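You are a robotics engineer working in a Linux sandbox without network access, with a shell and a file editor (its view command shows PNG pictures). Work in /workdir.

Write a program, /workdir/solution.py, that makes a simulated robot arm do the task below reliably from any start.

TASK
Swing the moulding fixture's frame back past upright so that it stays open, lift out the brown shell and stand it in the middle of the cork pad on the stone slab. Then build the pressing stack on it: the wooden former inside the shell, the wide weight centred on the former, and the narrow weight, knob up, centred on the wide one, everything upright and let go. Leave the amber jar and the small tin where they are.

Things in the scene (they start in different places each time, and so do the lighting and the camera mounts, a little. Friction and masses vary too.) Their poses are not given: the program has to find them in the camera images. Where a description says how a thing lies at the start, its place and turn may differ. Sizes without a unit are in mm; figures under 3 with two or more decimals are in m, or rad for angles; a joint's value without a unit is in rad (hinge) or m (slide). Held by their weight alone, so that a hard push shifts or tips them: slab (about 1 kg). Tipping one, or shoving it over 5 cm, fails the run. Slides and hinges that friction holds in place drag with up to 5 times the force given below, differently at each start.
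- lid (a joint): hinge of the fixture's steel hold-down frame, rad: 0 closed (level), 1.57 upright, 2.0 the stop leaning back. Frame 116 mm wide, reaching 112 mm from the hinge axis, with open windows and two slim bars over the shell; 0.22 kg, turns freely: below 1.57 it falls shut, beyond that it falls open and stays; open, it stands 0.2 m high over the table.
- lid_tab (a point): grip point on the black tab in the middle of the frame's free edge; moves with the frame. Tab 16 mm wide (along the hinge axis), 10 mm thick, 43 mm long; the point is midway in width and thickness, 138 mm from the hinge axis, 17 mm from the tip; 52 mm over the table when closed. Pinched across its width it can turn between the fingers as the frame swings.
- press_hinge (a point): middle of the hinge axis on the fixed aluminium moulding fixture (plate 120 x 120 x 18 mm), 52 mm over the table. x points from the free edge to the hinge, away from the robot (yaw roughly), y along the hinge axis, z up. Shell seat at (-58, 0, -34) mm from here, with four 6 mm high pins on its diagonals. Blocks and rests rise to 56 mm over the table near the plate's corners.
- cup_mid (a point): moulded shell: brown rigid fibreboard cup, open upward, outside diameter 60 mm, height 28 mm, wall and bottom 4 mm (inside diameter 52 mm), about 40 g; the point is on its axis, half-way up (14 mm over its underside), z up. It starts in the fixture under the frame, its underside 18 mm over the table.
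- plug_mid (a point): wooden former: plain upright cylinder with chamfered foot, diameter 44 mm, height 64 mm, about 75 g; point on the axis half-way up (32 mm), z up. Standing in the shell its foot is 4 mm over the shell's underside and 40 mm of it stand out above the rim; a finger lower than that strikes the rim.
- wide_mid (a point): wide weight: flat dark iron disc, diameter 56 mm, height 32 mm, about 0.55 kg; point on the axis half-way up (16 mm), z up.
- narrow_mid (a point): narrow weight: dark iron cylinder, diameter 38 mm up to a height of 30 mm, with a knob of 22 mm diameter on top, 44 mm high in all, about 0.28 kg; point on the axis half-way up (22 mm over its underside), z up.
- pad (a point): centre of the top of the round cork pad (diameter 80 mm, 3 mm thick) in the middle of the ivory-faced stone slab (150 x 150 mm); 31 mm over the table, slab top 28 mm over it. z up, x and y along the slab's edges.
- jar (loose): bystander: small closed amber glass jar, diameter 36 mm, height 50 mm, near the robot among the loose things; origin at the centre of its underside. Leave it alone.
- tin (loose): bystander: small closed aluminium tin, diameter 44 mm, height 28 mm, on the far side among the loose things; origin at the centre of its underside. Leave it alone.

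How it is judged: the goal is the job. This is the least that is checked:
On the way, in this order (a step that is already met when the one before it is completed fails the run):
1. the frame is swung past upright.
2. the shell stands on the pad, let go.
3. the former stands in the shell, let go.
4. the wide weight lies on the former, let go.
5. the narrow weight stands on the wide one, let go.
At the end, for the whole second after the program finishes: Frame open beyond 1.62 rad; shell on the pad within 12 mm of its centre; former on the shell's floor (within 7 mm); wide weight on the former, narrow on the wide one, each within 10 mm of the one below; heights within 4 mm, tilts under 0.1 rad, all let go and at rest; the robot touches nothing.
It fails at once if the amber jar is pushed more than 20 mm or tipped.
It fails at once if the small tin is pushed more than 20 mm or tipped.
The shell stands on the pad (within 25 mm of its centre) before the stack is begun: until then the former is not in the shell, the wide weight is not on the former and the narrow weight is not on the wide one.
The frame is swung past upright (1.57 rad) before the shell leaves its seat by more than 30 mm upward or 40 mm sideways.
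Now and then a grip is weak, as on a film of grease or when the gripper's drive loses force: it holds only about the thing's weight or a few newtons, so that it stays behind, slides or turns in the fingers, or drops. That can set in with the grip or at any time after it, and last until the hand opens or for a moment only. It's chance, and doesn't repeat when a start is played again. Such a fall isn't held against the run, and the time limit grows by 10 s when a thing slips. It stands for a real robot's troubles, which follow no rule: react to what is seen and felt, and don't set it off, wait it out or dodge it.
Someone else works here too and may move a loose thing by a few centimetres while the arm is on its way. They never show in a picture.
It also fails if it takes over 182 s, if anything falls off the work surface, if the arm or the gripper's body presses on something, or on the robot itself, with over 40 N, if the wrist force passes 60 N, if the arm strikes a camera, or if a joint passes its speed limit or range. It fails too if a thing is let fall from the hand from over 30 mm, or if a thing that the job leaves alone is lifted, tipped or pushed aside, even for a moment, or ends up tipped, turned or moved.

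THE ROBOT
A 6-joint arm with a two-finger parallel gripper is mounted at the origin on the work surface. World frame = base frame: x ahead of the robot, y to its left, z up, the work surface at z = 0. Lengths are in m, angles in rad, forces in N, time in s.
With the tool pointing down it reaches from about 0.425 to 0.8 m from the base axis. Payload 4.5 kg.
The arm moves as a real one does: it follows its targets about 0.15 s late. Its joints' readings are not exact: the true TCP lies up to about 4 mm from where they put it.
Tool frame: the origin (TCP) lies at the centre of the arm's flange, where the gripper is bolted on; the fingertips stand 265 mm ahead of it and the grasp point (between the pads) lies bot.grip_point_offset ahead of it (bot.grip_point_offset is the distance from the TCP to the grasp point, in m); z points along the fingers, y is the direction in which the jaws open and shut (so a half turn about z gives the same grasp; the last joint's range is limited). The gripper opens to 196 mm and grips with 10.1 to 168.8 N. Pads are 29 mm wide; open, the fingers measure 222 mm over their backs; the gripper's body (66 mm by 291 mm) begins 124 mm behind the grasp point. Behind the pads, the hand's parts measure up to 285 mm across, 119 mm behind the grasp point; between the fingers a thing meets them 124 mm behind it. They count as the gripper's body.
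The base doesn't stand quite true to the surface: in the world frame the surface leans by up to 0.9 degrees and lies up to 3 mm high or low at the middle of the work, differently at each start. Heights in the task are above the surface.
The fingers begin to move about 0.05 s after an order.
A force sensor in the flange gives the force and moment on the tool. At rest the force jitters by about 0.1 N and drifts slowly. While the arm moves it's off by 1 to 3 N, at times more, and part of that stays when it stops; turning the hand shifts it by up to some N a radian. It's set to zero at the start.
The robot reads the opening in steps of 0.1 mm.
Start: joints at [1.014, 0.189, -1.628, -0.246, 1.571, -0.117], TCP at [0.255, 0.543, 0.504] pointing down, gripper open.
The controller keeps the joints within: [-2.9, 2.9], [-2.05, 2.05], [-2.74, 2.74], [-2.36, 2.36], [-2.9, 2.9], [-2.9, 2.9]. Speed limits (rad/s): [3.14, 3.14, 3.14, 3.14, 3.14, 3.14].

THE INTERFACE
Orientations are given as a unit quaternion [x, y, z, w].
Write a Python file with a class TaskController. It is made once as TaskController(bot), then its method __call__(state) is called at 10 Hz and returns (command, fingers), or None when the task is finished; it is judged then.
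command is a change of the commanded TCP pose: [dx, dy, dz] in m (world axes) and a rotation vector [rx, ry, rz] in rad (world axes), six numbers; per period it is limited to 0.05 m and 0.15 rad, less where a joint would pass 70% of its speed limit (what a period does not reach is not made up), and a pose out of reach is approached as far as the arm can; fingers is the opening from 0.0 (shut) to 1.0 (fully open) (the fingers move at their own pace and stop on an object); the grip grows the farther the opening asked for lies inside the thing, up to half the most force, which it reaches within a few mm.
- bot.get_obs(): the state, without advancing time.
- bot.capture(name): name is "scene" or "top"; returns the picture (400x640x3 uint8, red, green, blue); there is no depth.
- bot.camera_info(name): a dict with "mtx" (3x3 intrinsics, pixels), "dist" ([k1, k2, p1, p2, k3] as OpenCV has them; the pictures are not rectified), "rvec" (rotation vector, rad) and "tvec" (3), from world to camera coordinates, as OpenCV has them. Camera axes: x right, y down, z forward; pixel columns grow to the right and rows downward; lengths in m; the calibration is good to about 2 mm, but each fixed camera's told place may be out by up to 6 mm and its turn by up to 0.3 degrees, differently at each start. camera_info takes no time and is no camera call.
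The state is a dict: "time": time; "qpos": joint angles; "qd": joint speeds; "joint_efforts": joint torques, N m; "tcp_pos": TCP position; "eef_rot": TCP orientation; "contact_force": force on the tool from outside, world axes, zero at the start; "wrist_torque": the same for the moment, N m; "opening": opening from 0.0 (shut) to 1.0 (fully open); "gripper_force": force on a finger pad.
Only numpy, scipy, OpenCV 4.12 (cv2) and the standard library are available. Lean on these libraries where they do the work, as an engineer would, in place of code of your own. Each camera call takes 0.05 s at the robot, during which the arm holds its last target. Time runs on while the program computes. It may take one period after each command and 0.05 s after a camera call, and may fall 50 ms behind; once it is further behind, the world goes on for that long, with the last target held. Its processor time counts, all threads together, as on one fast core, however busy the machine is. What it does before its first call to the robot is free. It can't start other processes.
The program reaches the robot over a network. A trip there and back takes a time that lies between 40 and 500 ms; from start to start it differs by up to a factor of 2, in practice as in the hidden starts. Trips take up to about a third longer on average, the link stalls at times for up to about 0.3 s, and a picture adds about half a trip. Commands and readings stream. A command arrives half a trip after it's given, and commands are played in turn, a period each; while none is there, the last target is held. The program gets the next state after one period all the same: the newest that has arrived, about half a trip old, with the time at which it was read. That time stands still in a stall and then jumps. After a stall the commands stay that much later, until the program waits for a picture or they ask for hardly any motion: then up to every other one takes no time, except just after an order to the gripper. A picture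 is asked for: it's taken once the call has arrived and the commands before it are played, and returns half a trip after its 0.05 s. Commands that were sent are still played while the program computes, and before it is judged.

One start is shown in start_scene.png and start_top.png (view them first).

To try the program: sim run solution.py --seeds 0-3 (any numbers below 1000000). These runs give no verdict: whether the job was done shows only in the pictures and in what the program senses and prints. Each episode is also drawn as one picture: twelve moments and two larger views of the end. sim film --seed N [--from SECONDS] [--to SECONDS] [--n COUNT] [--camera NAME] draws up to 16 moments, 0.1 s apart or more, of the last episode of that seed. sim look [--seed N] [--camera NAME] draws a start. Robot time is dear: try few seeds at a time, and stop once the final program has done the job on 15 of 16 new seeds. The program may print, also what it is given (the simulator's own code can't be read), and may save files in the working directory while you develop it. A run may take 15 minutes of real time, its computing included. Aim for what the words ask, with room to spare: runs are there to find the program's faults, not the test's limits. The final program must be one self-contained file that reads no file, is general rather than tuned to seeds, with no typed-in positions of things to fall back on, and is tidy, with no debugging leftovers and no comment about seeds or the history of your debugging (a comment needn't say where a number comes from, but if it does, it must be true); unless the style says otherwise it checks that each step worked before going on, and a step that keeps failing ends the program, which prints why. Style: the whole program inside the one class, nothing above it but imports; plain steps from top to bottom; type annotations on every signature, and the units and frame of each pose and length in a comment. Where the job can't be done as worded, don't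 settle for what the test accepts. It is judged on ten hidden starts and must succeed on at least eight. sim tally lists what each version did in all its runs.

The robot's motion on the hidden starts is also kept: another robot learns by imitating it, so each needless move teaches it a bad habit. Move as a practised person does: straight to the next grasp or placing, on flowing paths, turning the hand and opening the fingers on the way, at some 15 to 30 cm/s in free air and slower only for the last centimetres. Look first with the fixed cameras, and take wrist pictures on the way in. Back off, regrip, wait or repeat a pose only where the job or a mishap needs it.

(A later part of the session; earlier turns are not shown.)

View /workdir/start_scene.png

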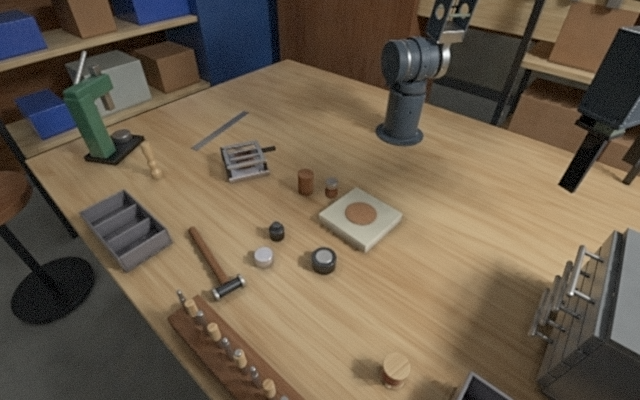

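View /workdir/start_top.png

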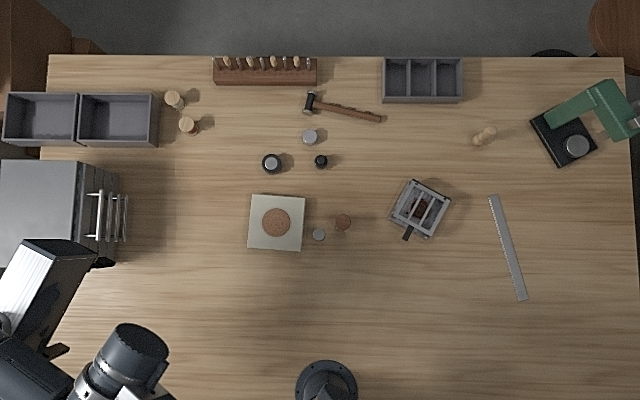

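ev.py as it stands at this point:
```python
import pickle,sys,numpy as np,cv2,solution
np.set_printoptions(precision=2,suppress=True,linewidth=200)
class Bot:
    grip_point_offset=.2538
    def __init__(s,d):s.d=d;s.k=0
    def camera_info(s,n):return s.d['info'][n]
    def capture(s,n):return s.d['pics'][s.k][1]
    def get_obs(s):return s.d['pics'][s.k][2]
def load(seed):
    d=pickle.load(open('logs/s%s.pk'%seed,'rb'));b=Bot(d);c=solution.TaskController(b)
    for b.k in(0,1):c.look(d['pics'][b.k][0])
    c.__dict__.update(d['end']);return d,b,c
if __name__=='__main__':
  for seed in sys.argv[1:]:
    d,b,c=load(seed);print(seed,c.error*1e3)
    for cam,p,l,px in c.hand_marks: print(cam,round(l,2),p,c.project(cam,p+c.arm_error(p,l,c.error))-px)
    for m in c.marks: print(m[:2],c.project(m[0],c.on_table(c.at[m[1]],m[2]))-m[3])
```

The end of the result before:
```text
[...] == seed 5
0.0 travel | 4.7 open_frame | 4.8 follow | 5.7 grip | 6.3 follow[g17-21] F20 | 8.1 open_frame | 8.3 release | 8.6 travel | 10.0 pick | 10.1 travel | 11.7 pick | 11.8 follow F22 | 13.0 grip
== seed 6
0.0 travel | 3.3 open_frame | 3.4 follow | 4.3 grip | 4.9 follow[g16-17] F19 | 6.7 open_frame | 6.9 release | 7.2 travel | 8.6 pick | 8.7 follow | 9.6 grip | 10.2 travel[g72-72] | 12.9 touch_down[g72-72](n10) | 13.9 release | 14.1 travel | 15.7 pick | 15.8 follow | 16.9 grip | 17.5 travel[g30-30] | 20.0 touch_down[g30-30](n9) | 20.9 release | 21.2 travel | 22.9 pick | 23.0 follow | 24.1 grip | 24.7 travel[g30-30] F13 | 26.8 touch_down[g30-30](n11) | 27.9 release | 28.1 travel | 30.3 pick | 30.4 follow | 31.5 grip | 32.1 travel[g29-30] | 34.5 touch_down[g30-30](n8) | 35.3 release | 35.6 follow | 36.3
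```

```bash
cd /workdir; cat > ev2.py <<'E'
from ev import *
T=[]
for seed in sys.argv[1:]:
    d,b,c=load(seed);print('seed',seed);row=[]
    err=c.error.copy()
    res={}
    for cam,p,l,px in c.hand_marks[:15]: res.setdefault((cam,round(l,2)),[]).append(c.project(cam,p+c.arm_error(p,l,c.error))-px)
    for k,v in res.items():print(k,np.array(v).T.ravel())
    for b.k in range(2,len(d['pics'])):
        cam,im,st,i,snap=d['pics'][b.k];c.__dict__.update(snap);c.error=err;c.state=st;p=c.look(cam)
        t='%s %.1f qd%.3f'%(cam,st['time'],np.abs(st['qd']).max())
        for n in ('slab','fixture','shell','former','wide','narrow'):
            s,sc,_=c.sight(p,n,c.at[n],2);t+=' | %s%s %.1f %s'%(n[:3],'*'*(c.base[n]>.02),sc,((s-c.at[n])*1e3).round(1))
        print(t)
        if cam=='scene' and len(row)<6:
            u=c.project(cam,c.hand_pose()[0]-[0,0,.02]).astype(int)
            row.append(cv2.warpAffine(im,np.float32([[3,0,160-3*u[0]],[0,3,160-3*u[1]]]),(320,320),flags=cv2.INTER_CUBIC))
    T.append(np.hstack(row+[row[0]*0]*(6-len(row))))
cv2.imwrite('z.png',np.vstack(T)[...,::-1])
E
python3 ev2.py 1 2 3 4 6
```

View /workdir/z.png

```text
seed 1
('top', 0.21) [ 0.29 -0.39  0.27 -0.05 -0.01 -0.64  0.29 -0.  ]
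('scene', 0.21) [-0.06  0.03  0.05 -0.11 -0.15 -0.11  0.02 -0.05]
('scene', 0.04) [ 0.08  0.24  0.01 -0.05  1.55  1.52  0.07 -0.22]
top 4.3 qd0.091 | sla 4.9 [-0.2 -0.7] | fix 3.3 [ 0.6 -2.3] | she 1.8 [-2.9  5.3] | for 3.3 [-0.5 -1.6] | wid 3.8 [-0.5 -1.7] | nar 3.9 [ 1.2 -1.8]
scene 4.4 qd0.022 | sla 3.1 [ 0.6 -1.1] | fix 1.7 [-3.4 -2.8] | she 1.5 [2.3 2.8] | for 2.3 [ 0.1 -1.5] | wid 4.1 [ 0.1 -1.5] | nar 4.1 [ 0.2 -1.6]
top 9.4 qd0.075 | sla 4.9 [0.  0.5] | fix 3.4 [ 1.3 -1.8] | she 0.1 [7.2 7.2] | for 3.3 [-0.7  0. ] | wid 3.7 [-0.5  0. ] | nar 3.9 [ 1.  -0.5]
scene 9.6 qd0.019 | sla 3.2 [0.6 0.1] | fix 1.6 [-3.9 -3.9] | she 0.8 [3.5 1.9] | for 2.3 [0.3 0.4] | wid 4.2 [0.  0.4] | nar 4.1 [-0.1  0.1]
top 11.6 qd0.055 | sla 4.9 [-0.  -1.4] | fix 0.0 [6.1 6.1] | she -0.0 [-7.1 -5.1] | for 3.3 [-1.  -1.8] | wid 3.8 [-0.8 -1.4] | nar 3.9 [ 0.2 -1.9]
scene 11.7 qd0.010 | sla 3.2 [ 0.6 -2. ] | fix 1.5 [-2.5 -3.4] | she 1.4 [-1.  -1.1] | for 2.3 [-0.1 -1.3] | wid 4.2 [-0.4 -1.2] | nar 4.1 [-0.7 -1.6]
top 14.0 qd0.053 | sla 4.9 [0.2 0. ] | fix 3.4 [ 1.3 -2. ] | she 0.0 [-7.   1.1] | for 3.4 [-0.7 -0.3] | wid 3.7 [-0.7 -0.5] | nar 3.9 [ 1.  -0.8]
scene 14.2 qd0.012 | sla 3.1 [ 0.8 -0.6] | fix 1.5 [-3.  -3.6] | she 1.4 [-0.8 -0.5] | for 2.3 [ 0.1 -0.1] | wid 4.1 [0. 0.] | nar 4.1 [0.1 0.2]
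seed 2
('top', 0.21) [ 0.28  0.18 -1.27  0.19 -0.31 -0.42  0.23 -0.09  0.16  0.11]
('scene', 0.21) [ 0.05  0.11  0.12 -0.3  -0.33 -0.08  0.11  0.03 -0.19  0.05]
('scene', 0.04) [ 0.22 -0.97  0.46 -0.04  0.03  0.12  3.99 -0.08  0.02 -0.1 ]
top 3.0 qd0.075 | sla 5.0 [-0.9  0.2] | fix 3.2 [-0.5 -0.2] | she 2.0 [-1.4  0.1] | for 3.2 [-1.7 -0.3] | wid 4.8 [-0.7  0.2] | nar 4.3 [-0.2  0.7]
scene 3.1 qd0.014 | sla 3.3 [0.5 2.1] | fix 1.9 [-3.1  1.1] | she 1.2 [-1.1  1.7] | for 3.0 [-1.4  0.2] | wid 4.3 [-1.3 -0.2] | nar 4.3 [-1.6 -0.8]
top 8.2 qd0.071 | sla 5.0 [-0.2  0.7] | fix 2.1 [-0.7  1.1] | she 0.0 [7.9 8.4] | for 3.3 [-0.5  0.3] | wid 4.8 [0.2 0.7] | nar 4.3 [0.7 1.5]
scene 8.4 qd0.012 | sla 3.4 [1.1 2.3] | fix 1.0 [-11.1  -1.4] | she 1.5 [0.3 2.1] | for 3.1 [-0.5  0.8] | wid 4.3 [-0.6  0.1] | nar 4.3 [-0.5  0.1]
top 16.0 qd0.024 | sla 2.7 [ 8.4 -5.1] | fix 2.2 [0.8 1.5] | she* 2.9 [ 1.3 -7.5] | for 0.8 [-8.2 -0.5] | wid 2.0 [-0.   0.5] | nar 4.1 [0.9 2.7]
scene 16.1 qd0.004 | sla 0.1 [14.5  7.4] | fix 1.1 [ 0.5 -0.1] | she* 0.0 [ -5.  -18.9] | for 3.6 [-0.1  1.2] | wid 0.0 [ -4.5 -15.4] | nar 4.2 [-0.3  0.4]
top 23.4 qd0.067 | sla 2.9 [ 8.5 -8.2] | fix 2.1 [-0.2  0.6] | she* 2.8 [ 1.  -5.8] | for* 2.5 [0.7 1.4] | wid 0.0 [8.1 8.4] | nar 4.3 [-1.3 -0.2]
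scene 23.6 qd0.011 | sla 1.1 [  1.5 -11.7] | fix 1.1 [-0.9 -1. ] | she* 2.5 [0.7 3.4] | for* 2.6 [-0.5  3.5] | wid 4.3 [-1.  -1.2] | nar 4.3 [-1.2 -1.7]
top 29.6 qd0.044 | sla 1.7 [ 8.4 -5.3] | fix 2.1 [1.1 1.2] | she* 2.1 [ 6.2 -7.1] | for* 2.1 [ 6.2 -3. ] | wid* 4.2 [-0.   0.2] | nar 0.0 [-0.2  7.7]
scene 29.8 qd0.007 | sla 1.0 [10.4 -1.8] | fix 1.1 [ 0.1 -1. ] | she* 0.8 [5.7 6.1] | for* 0.9 [ 6.6 16.1] | wid* 0.0 [ -5.8 -19.3] | nar 4.3 [-0.3 -0.6]
scene 35.4 qd0.162 | sla 1.3 [ 9.2 -3.2] | fix 1.0 [-0.5 -1.2] | she* 1.9 [-1.7 -1.6] | for* 2.2 [-0.4  7.7] | wid* 3.4 [0.6 2.2] | nar* 3.1 [1.7 1.9]
top 35.5 qd0.028 | sla 1.3 [ 8.4 -5.4] | fix 2.1 [0.9 1. ] | she* 0.0 [8.  8.1] | for* 0.0 [7.8 7.8] | wid* 0.0 [7.5 7.6] | nar* 0.0 [7.3 7.3]
seed 3
('top', 0.21) [-0.12  0.1   0.3  -0.89  0.16 -0.43  0.02  0.02  0.15  0.11]
('scene', 0.21) [ 0.04 -0.08 -0.21 -0.14 -0.01  0.17  0.16  0.2  -0.08 -0.2 ]
('scene', 0.04) [ 0.1   0.22  0.11  0.05  0.14 -0.01 -0.59 -0.23  0.25  0.16]
top 4.6 qd0.076 | sla 0.5 [-8.5  7.9] | fix 2.6 [0.6 3.2] | she 1.3 [-1.5  4. ] | for 2.3 [-0.8  5.8] | wid 4.9 [-0.8  3.9] | nar 4.4 [-0.6  4.3]
scene 4.7 qd0.020 | sla 0.8 [7.4 5.1] | fix 1.9 [1.9 6.3] | she 1.0 [12.6  1.7] | for 3.2 [-0.6  3.6] | wid 4.7 [-0.9  3. ] | nar 4.4 [-1.5  2.1]
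top 10.1 qd0.055 | sla 0.5 [3. 8.] | fix 1.4 [-7.6 -2.8] | she 1.4 [1. 4.] | for 2.1 [-0.8  1.9] | wid 4.9 [-1.3 -0. ] | nar 4.5 [-0.9 -0. ]
scene 10.2 qd0.015 | sla 1.1 [-7.8  3.1] | fix 1.7 [-14.3  -9. ] | she 1.9 [-2.2 -3.1] | for 3.2 [-0.8 -0.2] | wid 4.7 [-1.2 -0.9] | nar 4.4 [-1.9 -1.6]
top 18.4 qd0.036 | sla 0.6 [-4.7 -3.3] | fix 1.2 [-2.2 -5.7] | she* 3.9 [ 2.8 -1.5] | for 0.0 [-6.   3.9] | wid 4.8 [-0.2  0.5] | nar 4.5 [-0.8  1.1]
scene 18.5 qd0.012 | sla 1.9 [-12.3   0.6] | fix 1.4 [-12.3  -8.5] | she* 3.3 [ 2.1 -0.9] | for 3.8 [-0.6 -0.3] | wid 4.7 [-0.3 -0.4] | nar 4.2 [-1.7 -1.7]
top 26.6 qd0.033 | sla 0.9 [-8.5  7.9] | fix 1.3 [-2.6 -3.9] | she* 2.7 [3.2 2.5] | for* 2.6 [ 4.9 -3.9] | wid 0.2 [2.2 0.8] | nar 1.2 [-4.8 -4. ]
scene 26.7 qd0.009 | sla 1.1 [-8.3  2.8] | fix 0.0 [ -5.1 -19.6] | she* 2.2 [1.6 0.1] | for* 2.4 [ 3.  -0.4] | wid 4.5 [0.  0.3] | nar 4.2 [-1.6 -1. ]
top 33.8 qd0.051 | sla 1.1 [-7.8  7.9] | fix 0.9 [-1.9 -4.8] | she* 2.6 [7.3 8.5] | for* 2.3 [-0.4  7.9] | wid* 4.5 [1.6 0.5] | nar 0.2 [-8.3 -6.9]
scene 33.9 qd0.016 | sla 1.4 [-7.9  3.1] | fix 1.3 [-14.3  -9. ] | she* 2.1 [2.1 0.3] | for* 1.8 [5.7 0.9] | wid* 4.4 [ 1.3 -0.3] | nar 4.3 [-0.7 -1.6]
scene 39.7 qd0.159 | sla 1.4 [-8.1  3. ] | fix 1.5 [-12.   -8.2] | she* 2.1 [2.1 0.3] | for* 1.7 [10.3  1.7] | wid* 2.9 [-0.2 -0.9] | nar* 2.9 [-0.6 -0.9]
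top 39.8 qd0.037 | sla 0.5 [ 4.  -4.6] | fix 1.5 [-2.1 -4.6] | she* 2.5 [3.9 4.2] | for* 1.5 [-3.  -0.6] | wid* 2.9 [3.8 5.6] | nar* 2.9 [-7.4 -0.7]
seed 4
('top', 0.21) [ 0.21  0.05 -0.04 -0.39 -0.01 -0.01  0.15 -0.93  0.31 -0.01]
('scene', 0.21) [-0.06 -0.07 -0.35  0.31 -0.19  0.25  0.26  0.07 -0.21 -0.27]
('scene', 0.04) [ 0.05  0.15 -0.14  0.07  0.07 -0.04 -0.03 -0.29  0.59 -0.26]
top 3.5 qd0.058 | sla 4.8 [0.2 0.5] | fix 2.5 [ 1.  -1.2] | she 1.5 [2.7 3. ] | for 2.4 [ 0.3 -0.5] | wid 4.3 [ 0.  -0.2] | nar 4.1 [ 0.4 -0.9]
scene 3.6 qd0.014 | sla 3.0 [2.4 2.7] | fix 2.2 [-2.   0.2] | she 1.6 [-0.8  4.6] | for 2.2 [0.5 1.3] | wid 4.0 [ 0.1 -0.5] | nar 4.1 [-0.8 -1.8]
top 8.9 qd0.053 | sla 5.0 [0.5 0.5] | fix 1.2 [ 3.3 -1.2] | she 0.9 [-8.5 -2.5] | for 2.2 [-0.2 -1.4] | wid 2.9 [ 0.5 -1.2] | nar 2.5 [ 0.7 -0.7]
scene 9.0 qd0.010 | sla 3.1 [2.9 2.8] | fix 1.4 [ 0.5 -1.4] | she 2.8 [ 1.1 -2.1] | for 3.3 [1.  0.9] | wid 3.2 [ 0.9 -0.5] | nar 3.0 [-1.9  1.2]
top 15.8 qd0.021 | sla 4.7 [0.2 0.2] | fix 2.0 [-3. -1.] | she* 2.6 [ 4.2 -7.3] | for 0.1 [-6.9  8.2] | wid 0.0 [8.6 8.6] | nar 4.2 [ 0.7 -0.3]
scene 15.9 qd0.004 | sla 2.5 [3.3 2.3] | fix 1.5 [-0.1 -4.3] | she* 3.3 [2.3 2.9] | for 3.0 [ 0.3 -0.3] | wid 2.9 [ 1.  -0.4] | nar 3.6 [-0.8 -1.5]
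top 23.1 qd0.035 | sla 4.7 [-0.7  0.9] | fix 2.2 [1.9 0.3] | she* 2.2 [ 5.3 -5.2] | for* 2.3 [-1.  3.] | wid 0.8 [-7.7 -8.6] | nar 1.2 [ 4.2 -8.2]
scene 23.2 qd0.008 | sla 0.2 [14.5  6.9] | fix 1.5 [ 0.5 -0.6] | she* 0.0 [ -4.3 -19.4] | for* 0.0 [ -4.6 -19.6] | wid 3.1 [0.4 0.4] | nar 3.7 [-1.3 -0.5]
top 30.3 qd0.064 | sla 4.5 [-1.2  0.7] | fix 2.0 [-3.3 -0.4] | she* 1.9 [ 7.7 -8.2] | for* 2.1 [ 8.1 -5.3] | wid* 4.1 [-0.2  0.7] | nar 0.2 [-8.2 -7.1]
scene 30.5 qd0.013 | sla 2.4 [-0.4 -1. ] | fix 2.0 [ 0.4 -4.3] | she* 1.4 [1.7 3. ] | for* 1.7 [-1.6  4.2] | wid* 3.2 [1.4 1.8] | nar 4.0 [-0.9 -0.4]
scene 37.0 qd0.135 | sla 2.6 [-0.2 -1.8] | fix 2.0 [ 0.5 -4.3] | she* 1.5 [2.2 3.7] | for* 1.9 [2.1 7. ] | wid* 2.8 [0.7 2.1] | nar* 2.2 [0. 0.]
top 37.1 qd0.028 | sla 2.8 [-0.7  0.7] | fix 2.0 [-3.  -0.4] | she* 2.1 [-8.1 -6.8] | for* 0.9 [-4.9 -5. ] | wid* 1.6 [-0.7 -0.2] | nar* 1.7 [-7.5 -0.9]
seed 6
('top', 0.21) [ 0.23  0.27 -0.38 -0.06  0.06 -0.42  0.19 -0.25  0.37 -3.2 ]
('scene', 0.21) [-0.1   0.13 -0.34 -0.08  0.08  0.29  0.11  0.08 -0.21  0.35]
('scene', 0.04) [ 0.15  0.34  0.02  0.16 -0.05 -0.21 -0.35 -0.08  0.22 -0.27]
top 3.5 qd0.072 | sla 4.5 [-1.5  2.6] | fix 3.1 [-4.   1.5] | she 1.8 [-1.   5.1] | for 2.1 [-2.   2.3] | wid 4.4 [-0.9  2.3] | nar 3.6 [-2.5  2.6]
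scene 3.7 qd0.010 | sla 3.0 [-1.  3.] | fix 2.3 [-2.6  2.9] | she 1.5 [-3.8  1.8] | for 3.3 [-1.7  2.7] | wid 4.2 [-2.2  1.9] | nar 3.9 [-2.1  1.6]
top 8.8 qd0.059 | sla 4.8 [-0.5  0.5] | fix 1.7 [2.  1.4] | she 0.3 [-5.5  3.4] | for 2.2 [-0.9 -0. ] | wid 4.4 [-0.2  0.5] | nar 3.6 [-0.3  1.1]
scene 9.0 qd0.009 | sla 3.1 [-0.2  1.3] | fix 1.3 [ 0.9 -1.4] | she 2.1 [ 1.5 -1.3] | for 3.5 [-0.4  0.8] | wid 4.3 [-0.8  0.2] | nar 4.0 [-0.9  0.3]
top 16.0 qd0.019 | sla 4.7 [ 0.7 -0.7] | fix 1.7 [3.8 1. ] | she* 2.4 [ 8.2 -6.8] | for 0.1 [-5.4 -4.8] | wid 1.4 [ 1.9 -0.4] | nar 2.6 [3.7 2.2]
scene 16.1 qd0.003 | sla 2.8 [0.4 0.1] | fix 1.2 [ 1.4 -3.5] | she* 2.0 [11.7  5.9] | for 3.0 [ 0.6 -0.3] | wid 4.2 [-0.5 -0.7] | nar 4.0 [ 0.5 -0.3]
top 23.3 qd0.063 | sla 4.7 [-0.7 -0.5] | fix 1.8 [-2.   1.3] | she* 2.2 [ 6.4 -5.2] | for* 2.2 [ 0.5 -0.9] | wid 0.0 [8.  8.2] | nar 3.6 [-0.   0.7]
scene 23.4 qd0.011 | sla 2.4 [0.1 1.7] | fix 1.1 [ 0.9 -3. ] | she* 2.4 [4.  2.9] | for* 3.2 [ 1.4 -0.4] | wid 4.2 [-1.3 -0.8] | nar 4.0 [ 0.1 -0.4]
top 30.6 qd0.031 | sla 4.4 [-0.5  0. ] | fix 1.7 [-2.2  0.6] | she* 1.8 [ 7.4 -7.5] | for* 1.9 [ 6.7 -3.5] | wid* 3.8 [ 1.5 -0. ] | nar 0.0 [8.4 8.5]
scene 30.7 qd0.003 | sla 0.0 [ -3.1 -17.7] | fix 1.2 [ 0.8 -3.7] | she* 0.0 [ -3.3 -17.7] | for* 0.0 [ -3.5 -17.8] | wid* 0.0 [ -3.8 -18. ] | nar 3.9 [-0.5 -0.3]
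scene 36.6 qd0.134 | sla 2.4 [-0.6 -3.5] | fix 1.1 [ 0.9 -3.1] | she* 1.7 [1.2 0.5] | for* 2.1 [4.8 2.9] | wid* 2.8 [-0.2 -0.3] | nar* 2.4 [-3.  -7.3]
top 36.7 qd0.020 | sla 3.5 [-0.5  0.7] | fix 1.8 [-2.   0.8] | she* 1.6 [ 8.2 -6.8] | for* 0.9 [-3.5  4.1] | wid* 2.3 [ 3.1 -0.2] | nar* 2.0 [5.7 6.7]
```

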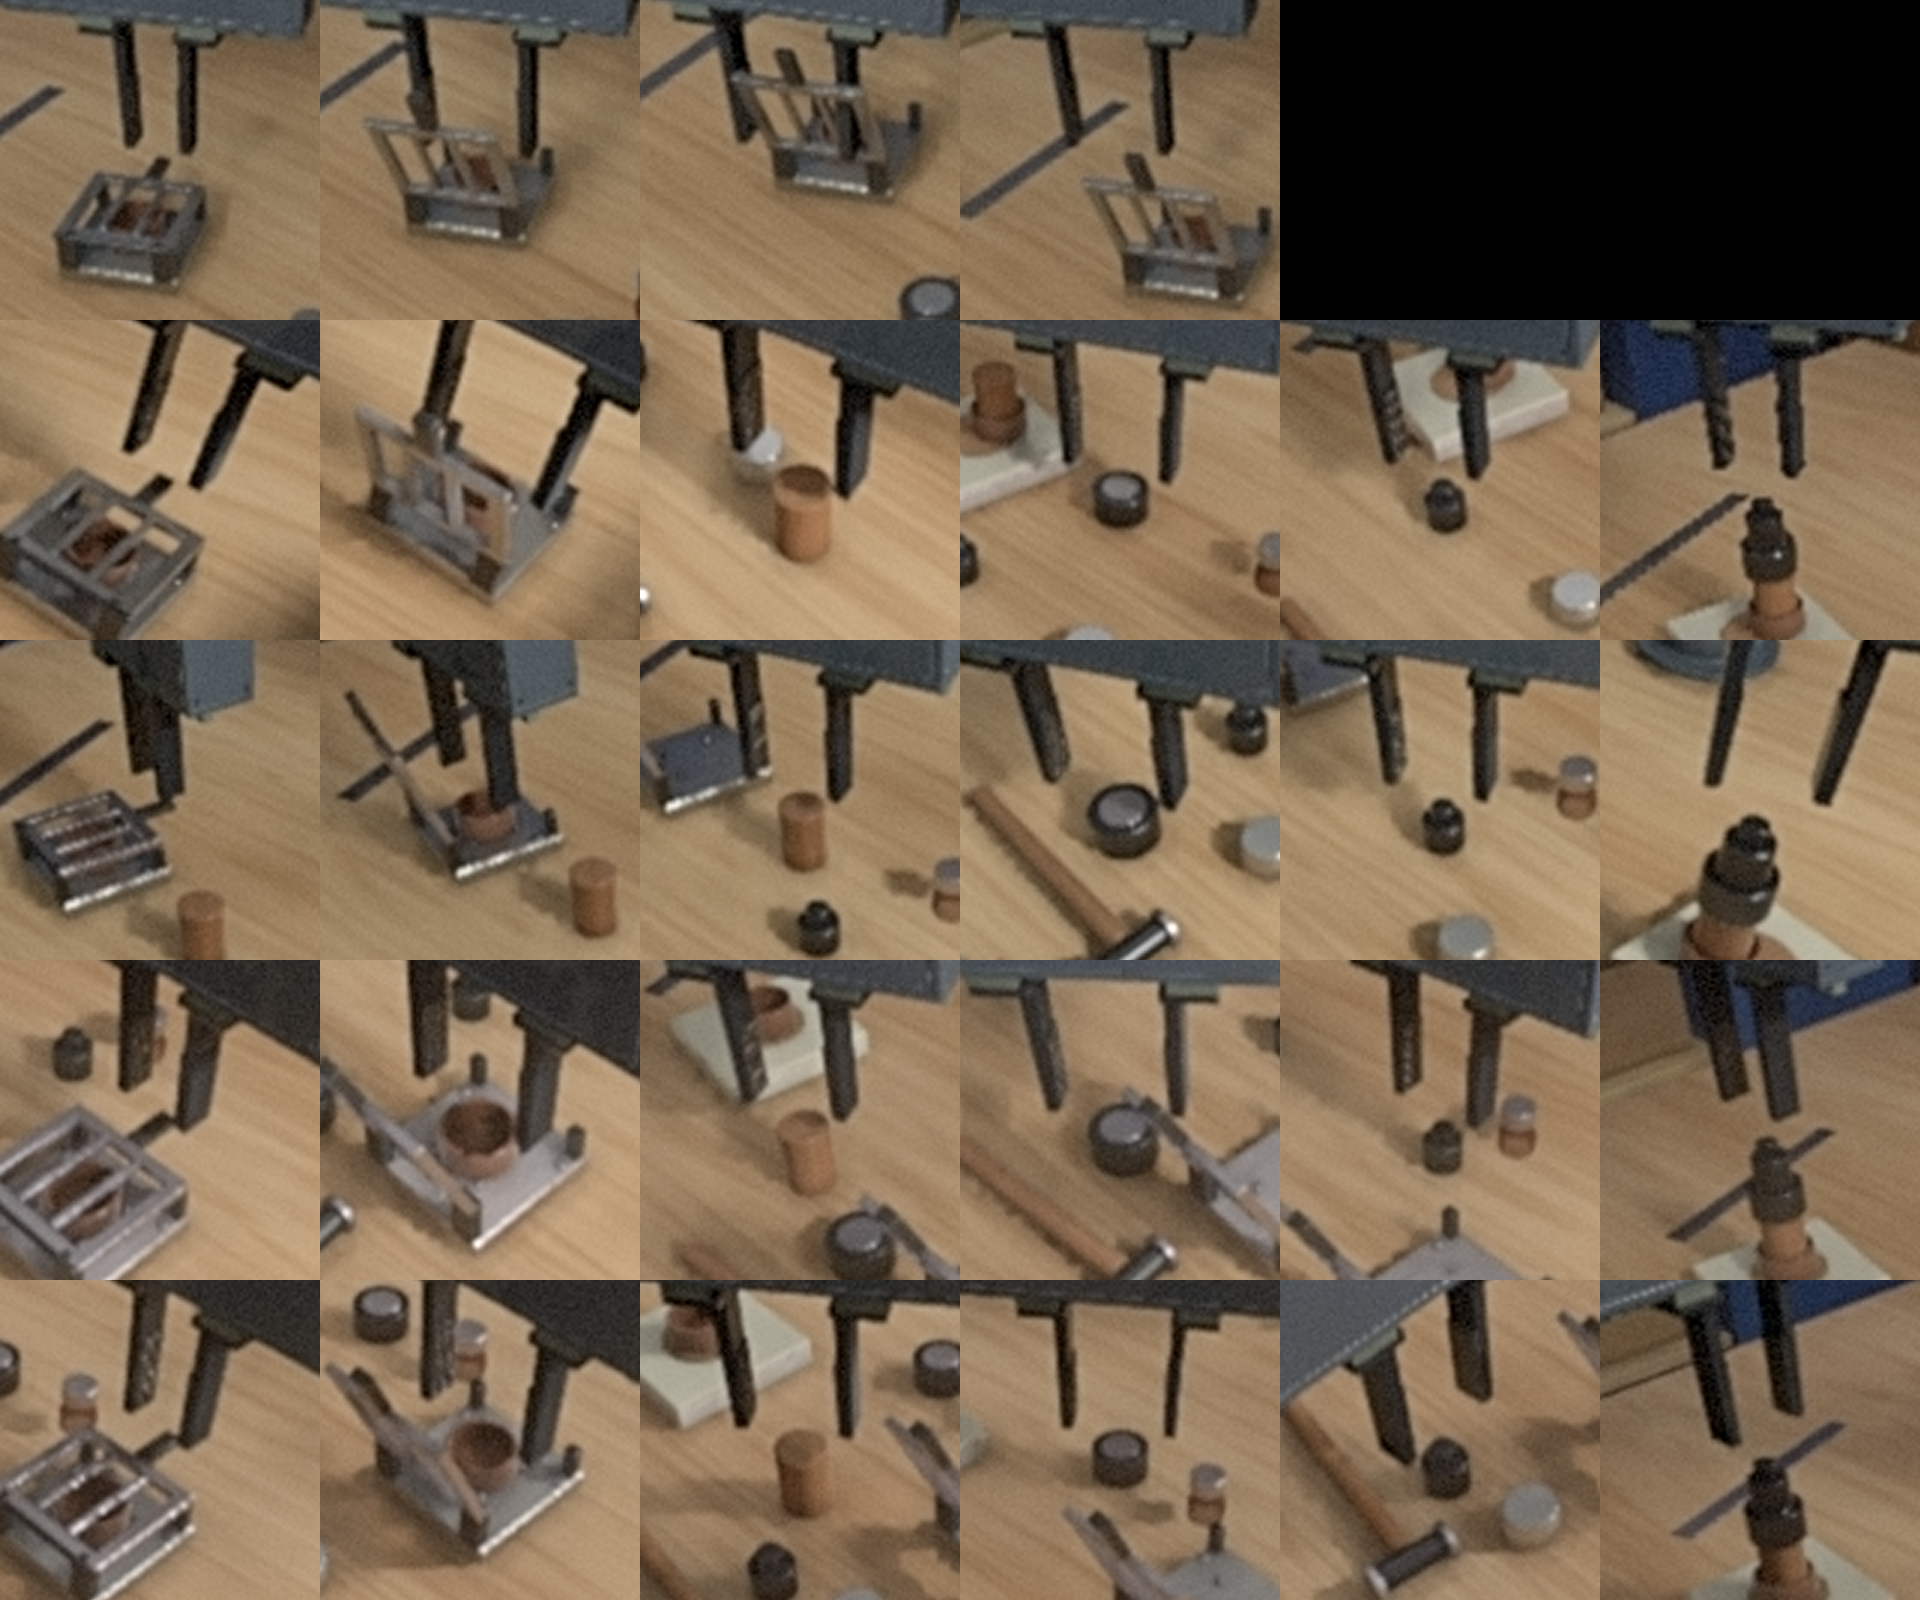

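```bash
cd /workdir; cat > ev3.py <<'E'
from ev import *
T=[]
for seed,ks in (('0',(6,7)),('2',(6,9)),('3',(6,7)),('4',(6,7)),('6',(6,7))):
    d,b,c=load(seed);row=[]
    for k in ks+(8,9,10,11):
        cam,im,st,i,snap=d['pics'][k];u=c.project(cam,c.on_table(c.at['shell'],.06))
        row.append(cv2.warpAffine(im,np.float32([[5,0,150-5*u[0]],[0,5,150-5*u[1]]]),(300,300),flags=cv2.INTER_CUBIC))
    T.append(np.hstack(row))
cv2.imwrite('z.png',np.vstack(T)[...,::-1])
for seed in '0 1 2 3 4 5 6'.split():
    d,b,c=load(seed);t=''
    for b.k in (3,5,2):
        cam,im,st,i,snap=d['pics'][b.k];c.__dict__.update(snap);c.error=d['end']['error'];c.at['fixture']=d['end']['at']['fixture'];p=c.look(cam)
        t+=' | %s lid %.0f:'%(cam,c.lid)
        for c.lid in(0,2.):t+=' %.2f'%c.fit(p,'fixture',c.parts('fixture'),1)[1]
    print(seed,t)
E
python3 ev3.py
```

View /workdir/z.png

```text
0  | scene lid 0: 2.22 0.77 | scene lid 2: 0.53 1.11 | top lid 0: 3.71 0.59
1  | scene lid 0: 1.67 0.49 | scene lid 2: 0.88 1.61 | top lid 0: 3.27 0.31
2  | scene lid 0: 1.91 0.53 | scene lid 2: 0.53 0.76 | top lid 0: 3.15 0.62
3  | scene lid 0: 1.92 0.38 | scene lid 2: 0.72 1.58 | top lid 0: 2.56 0.28
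4  | scene lid 0: 2.25 1.73 | scene lid 2: 0.73 1.42 | top lid 0: 2.54 0.40
5  | scene lid 0: 1.40 0.38 | scene lid 2: 0.47 1.12 | top lid 0: 3.26 0.23
6  | scene lid 0: 2.28 1.03 | scene lid 2: 0.54 1.28 | top lid 0: 3.13 0.38
```

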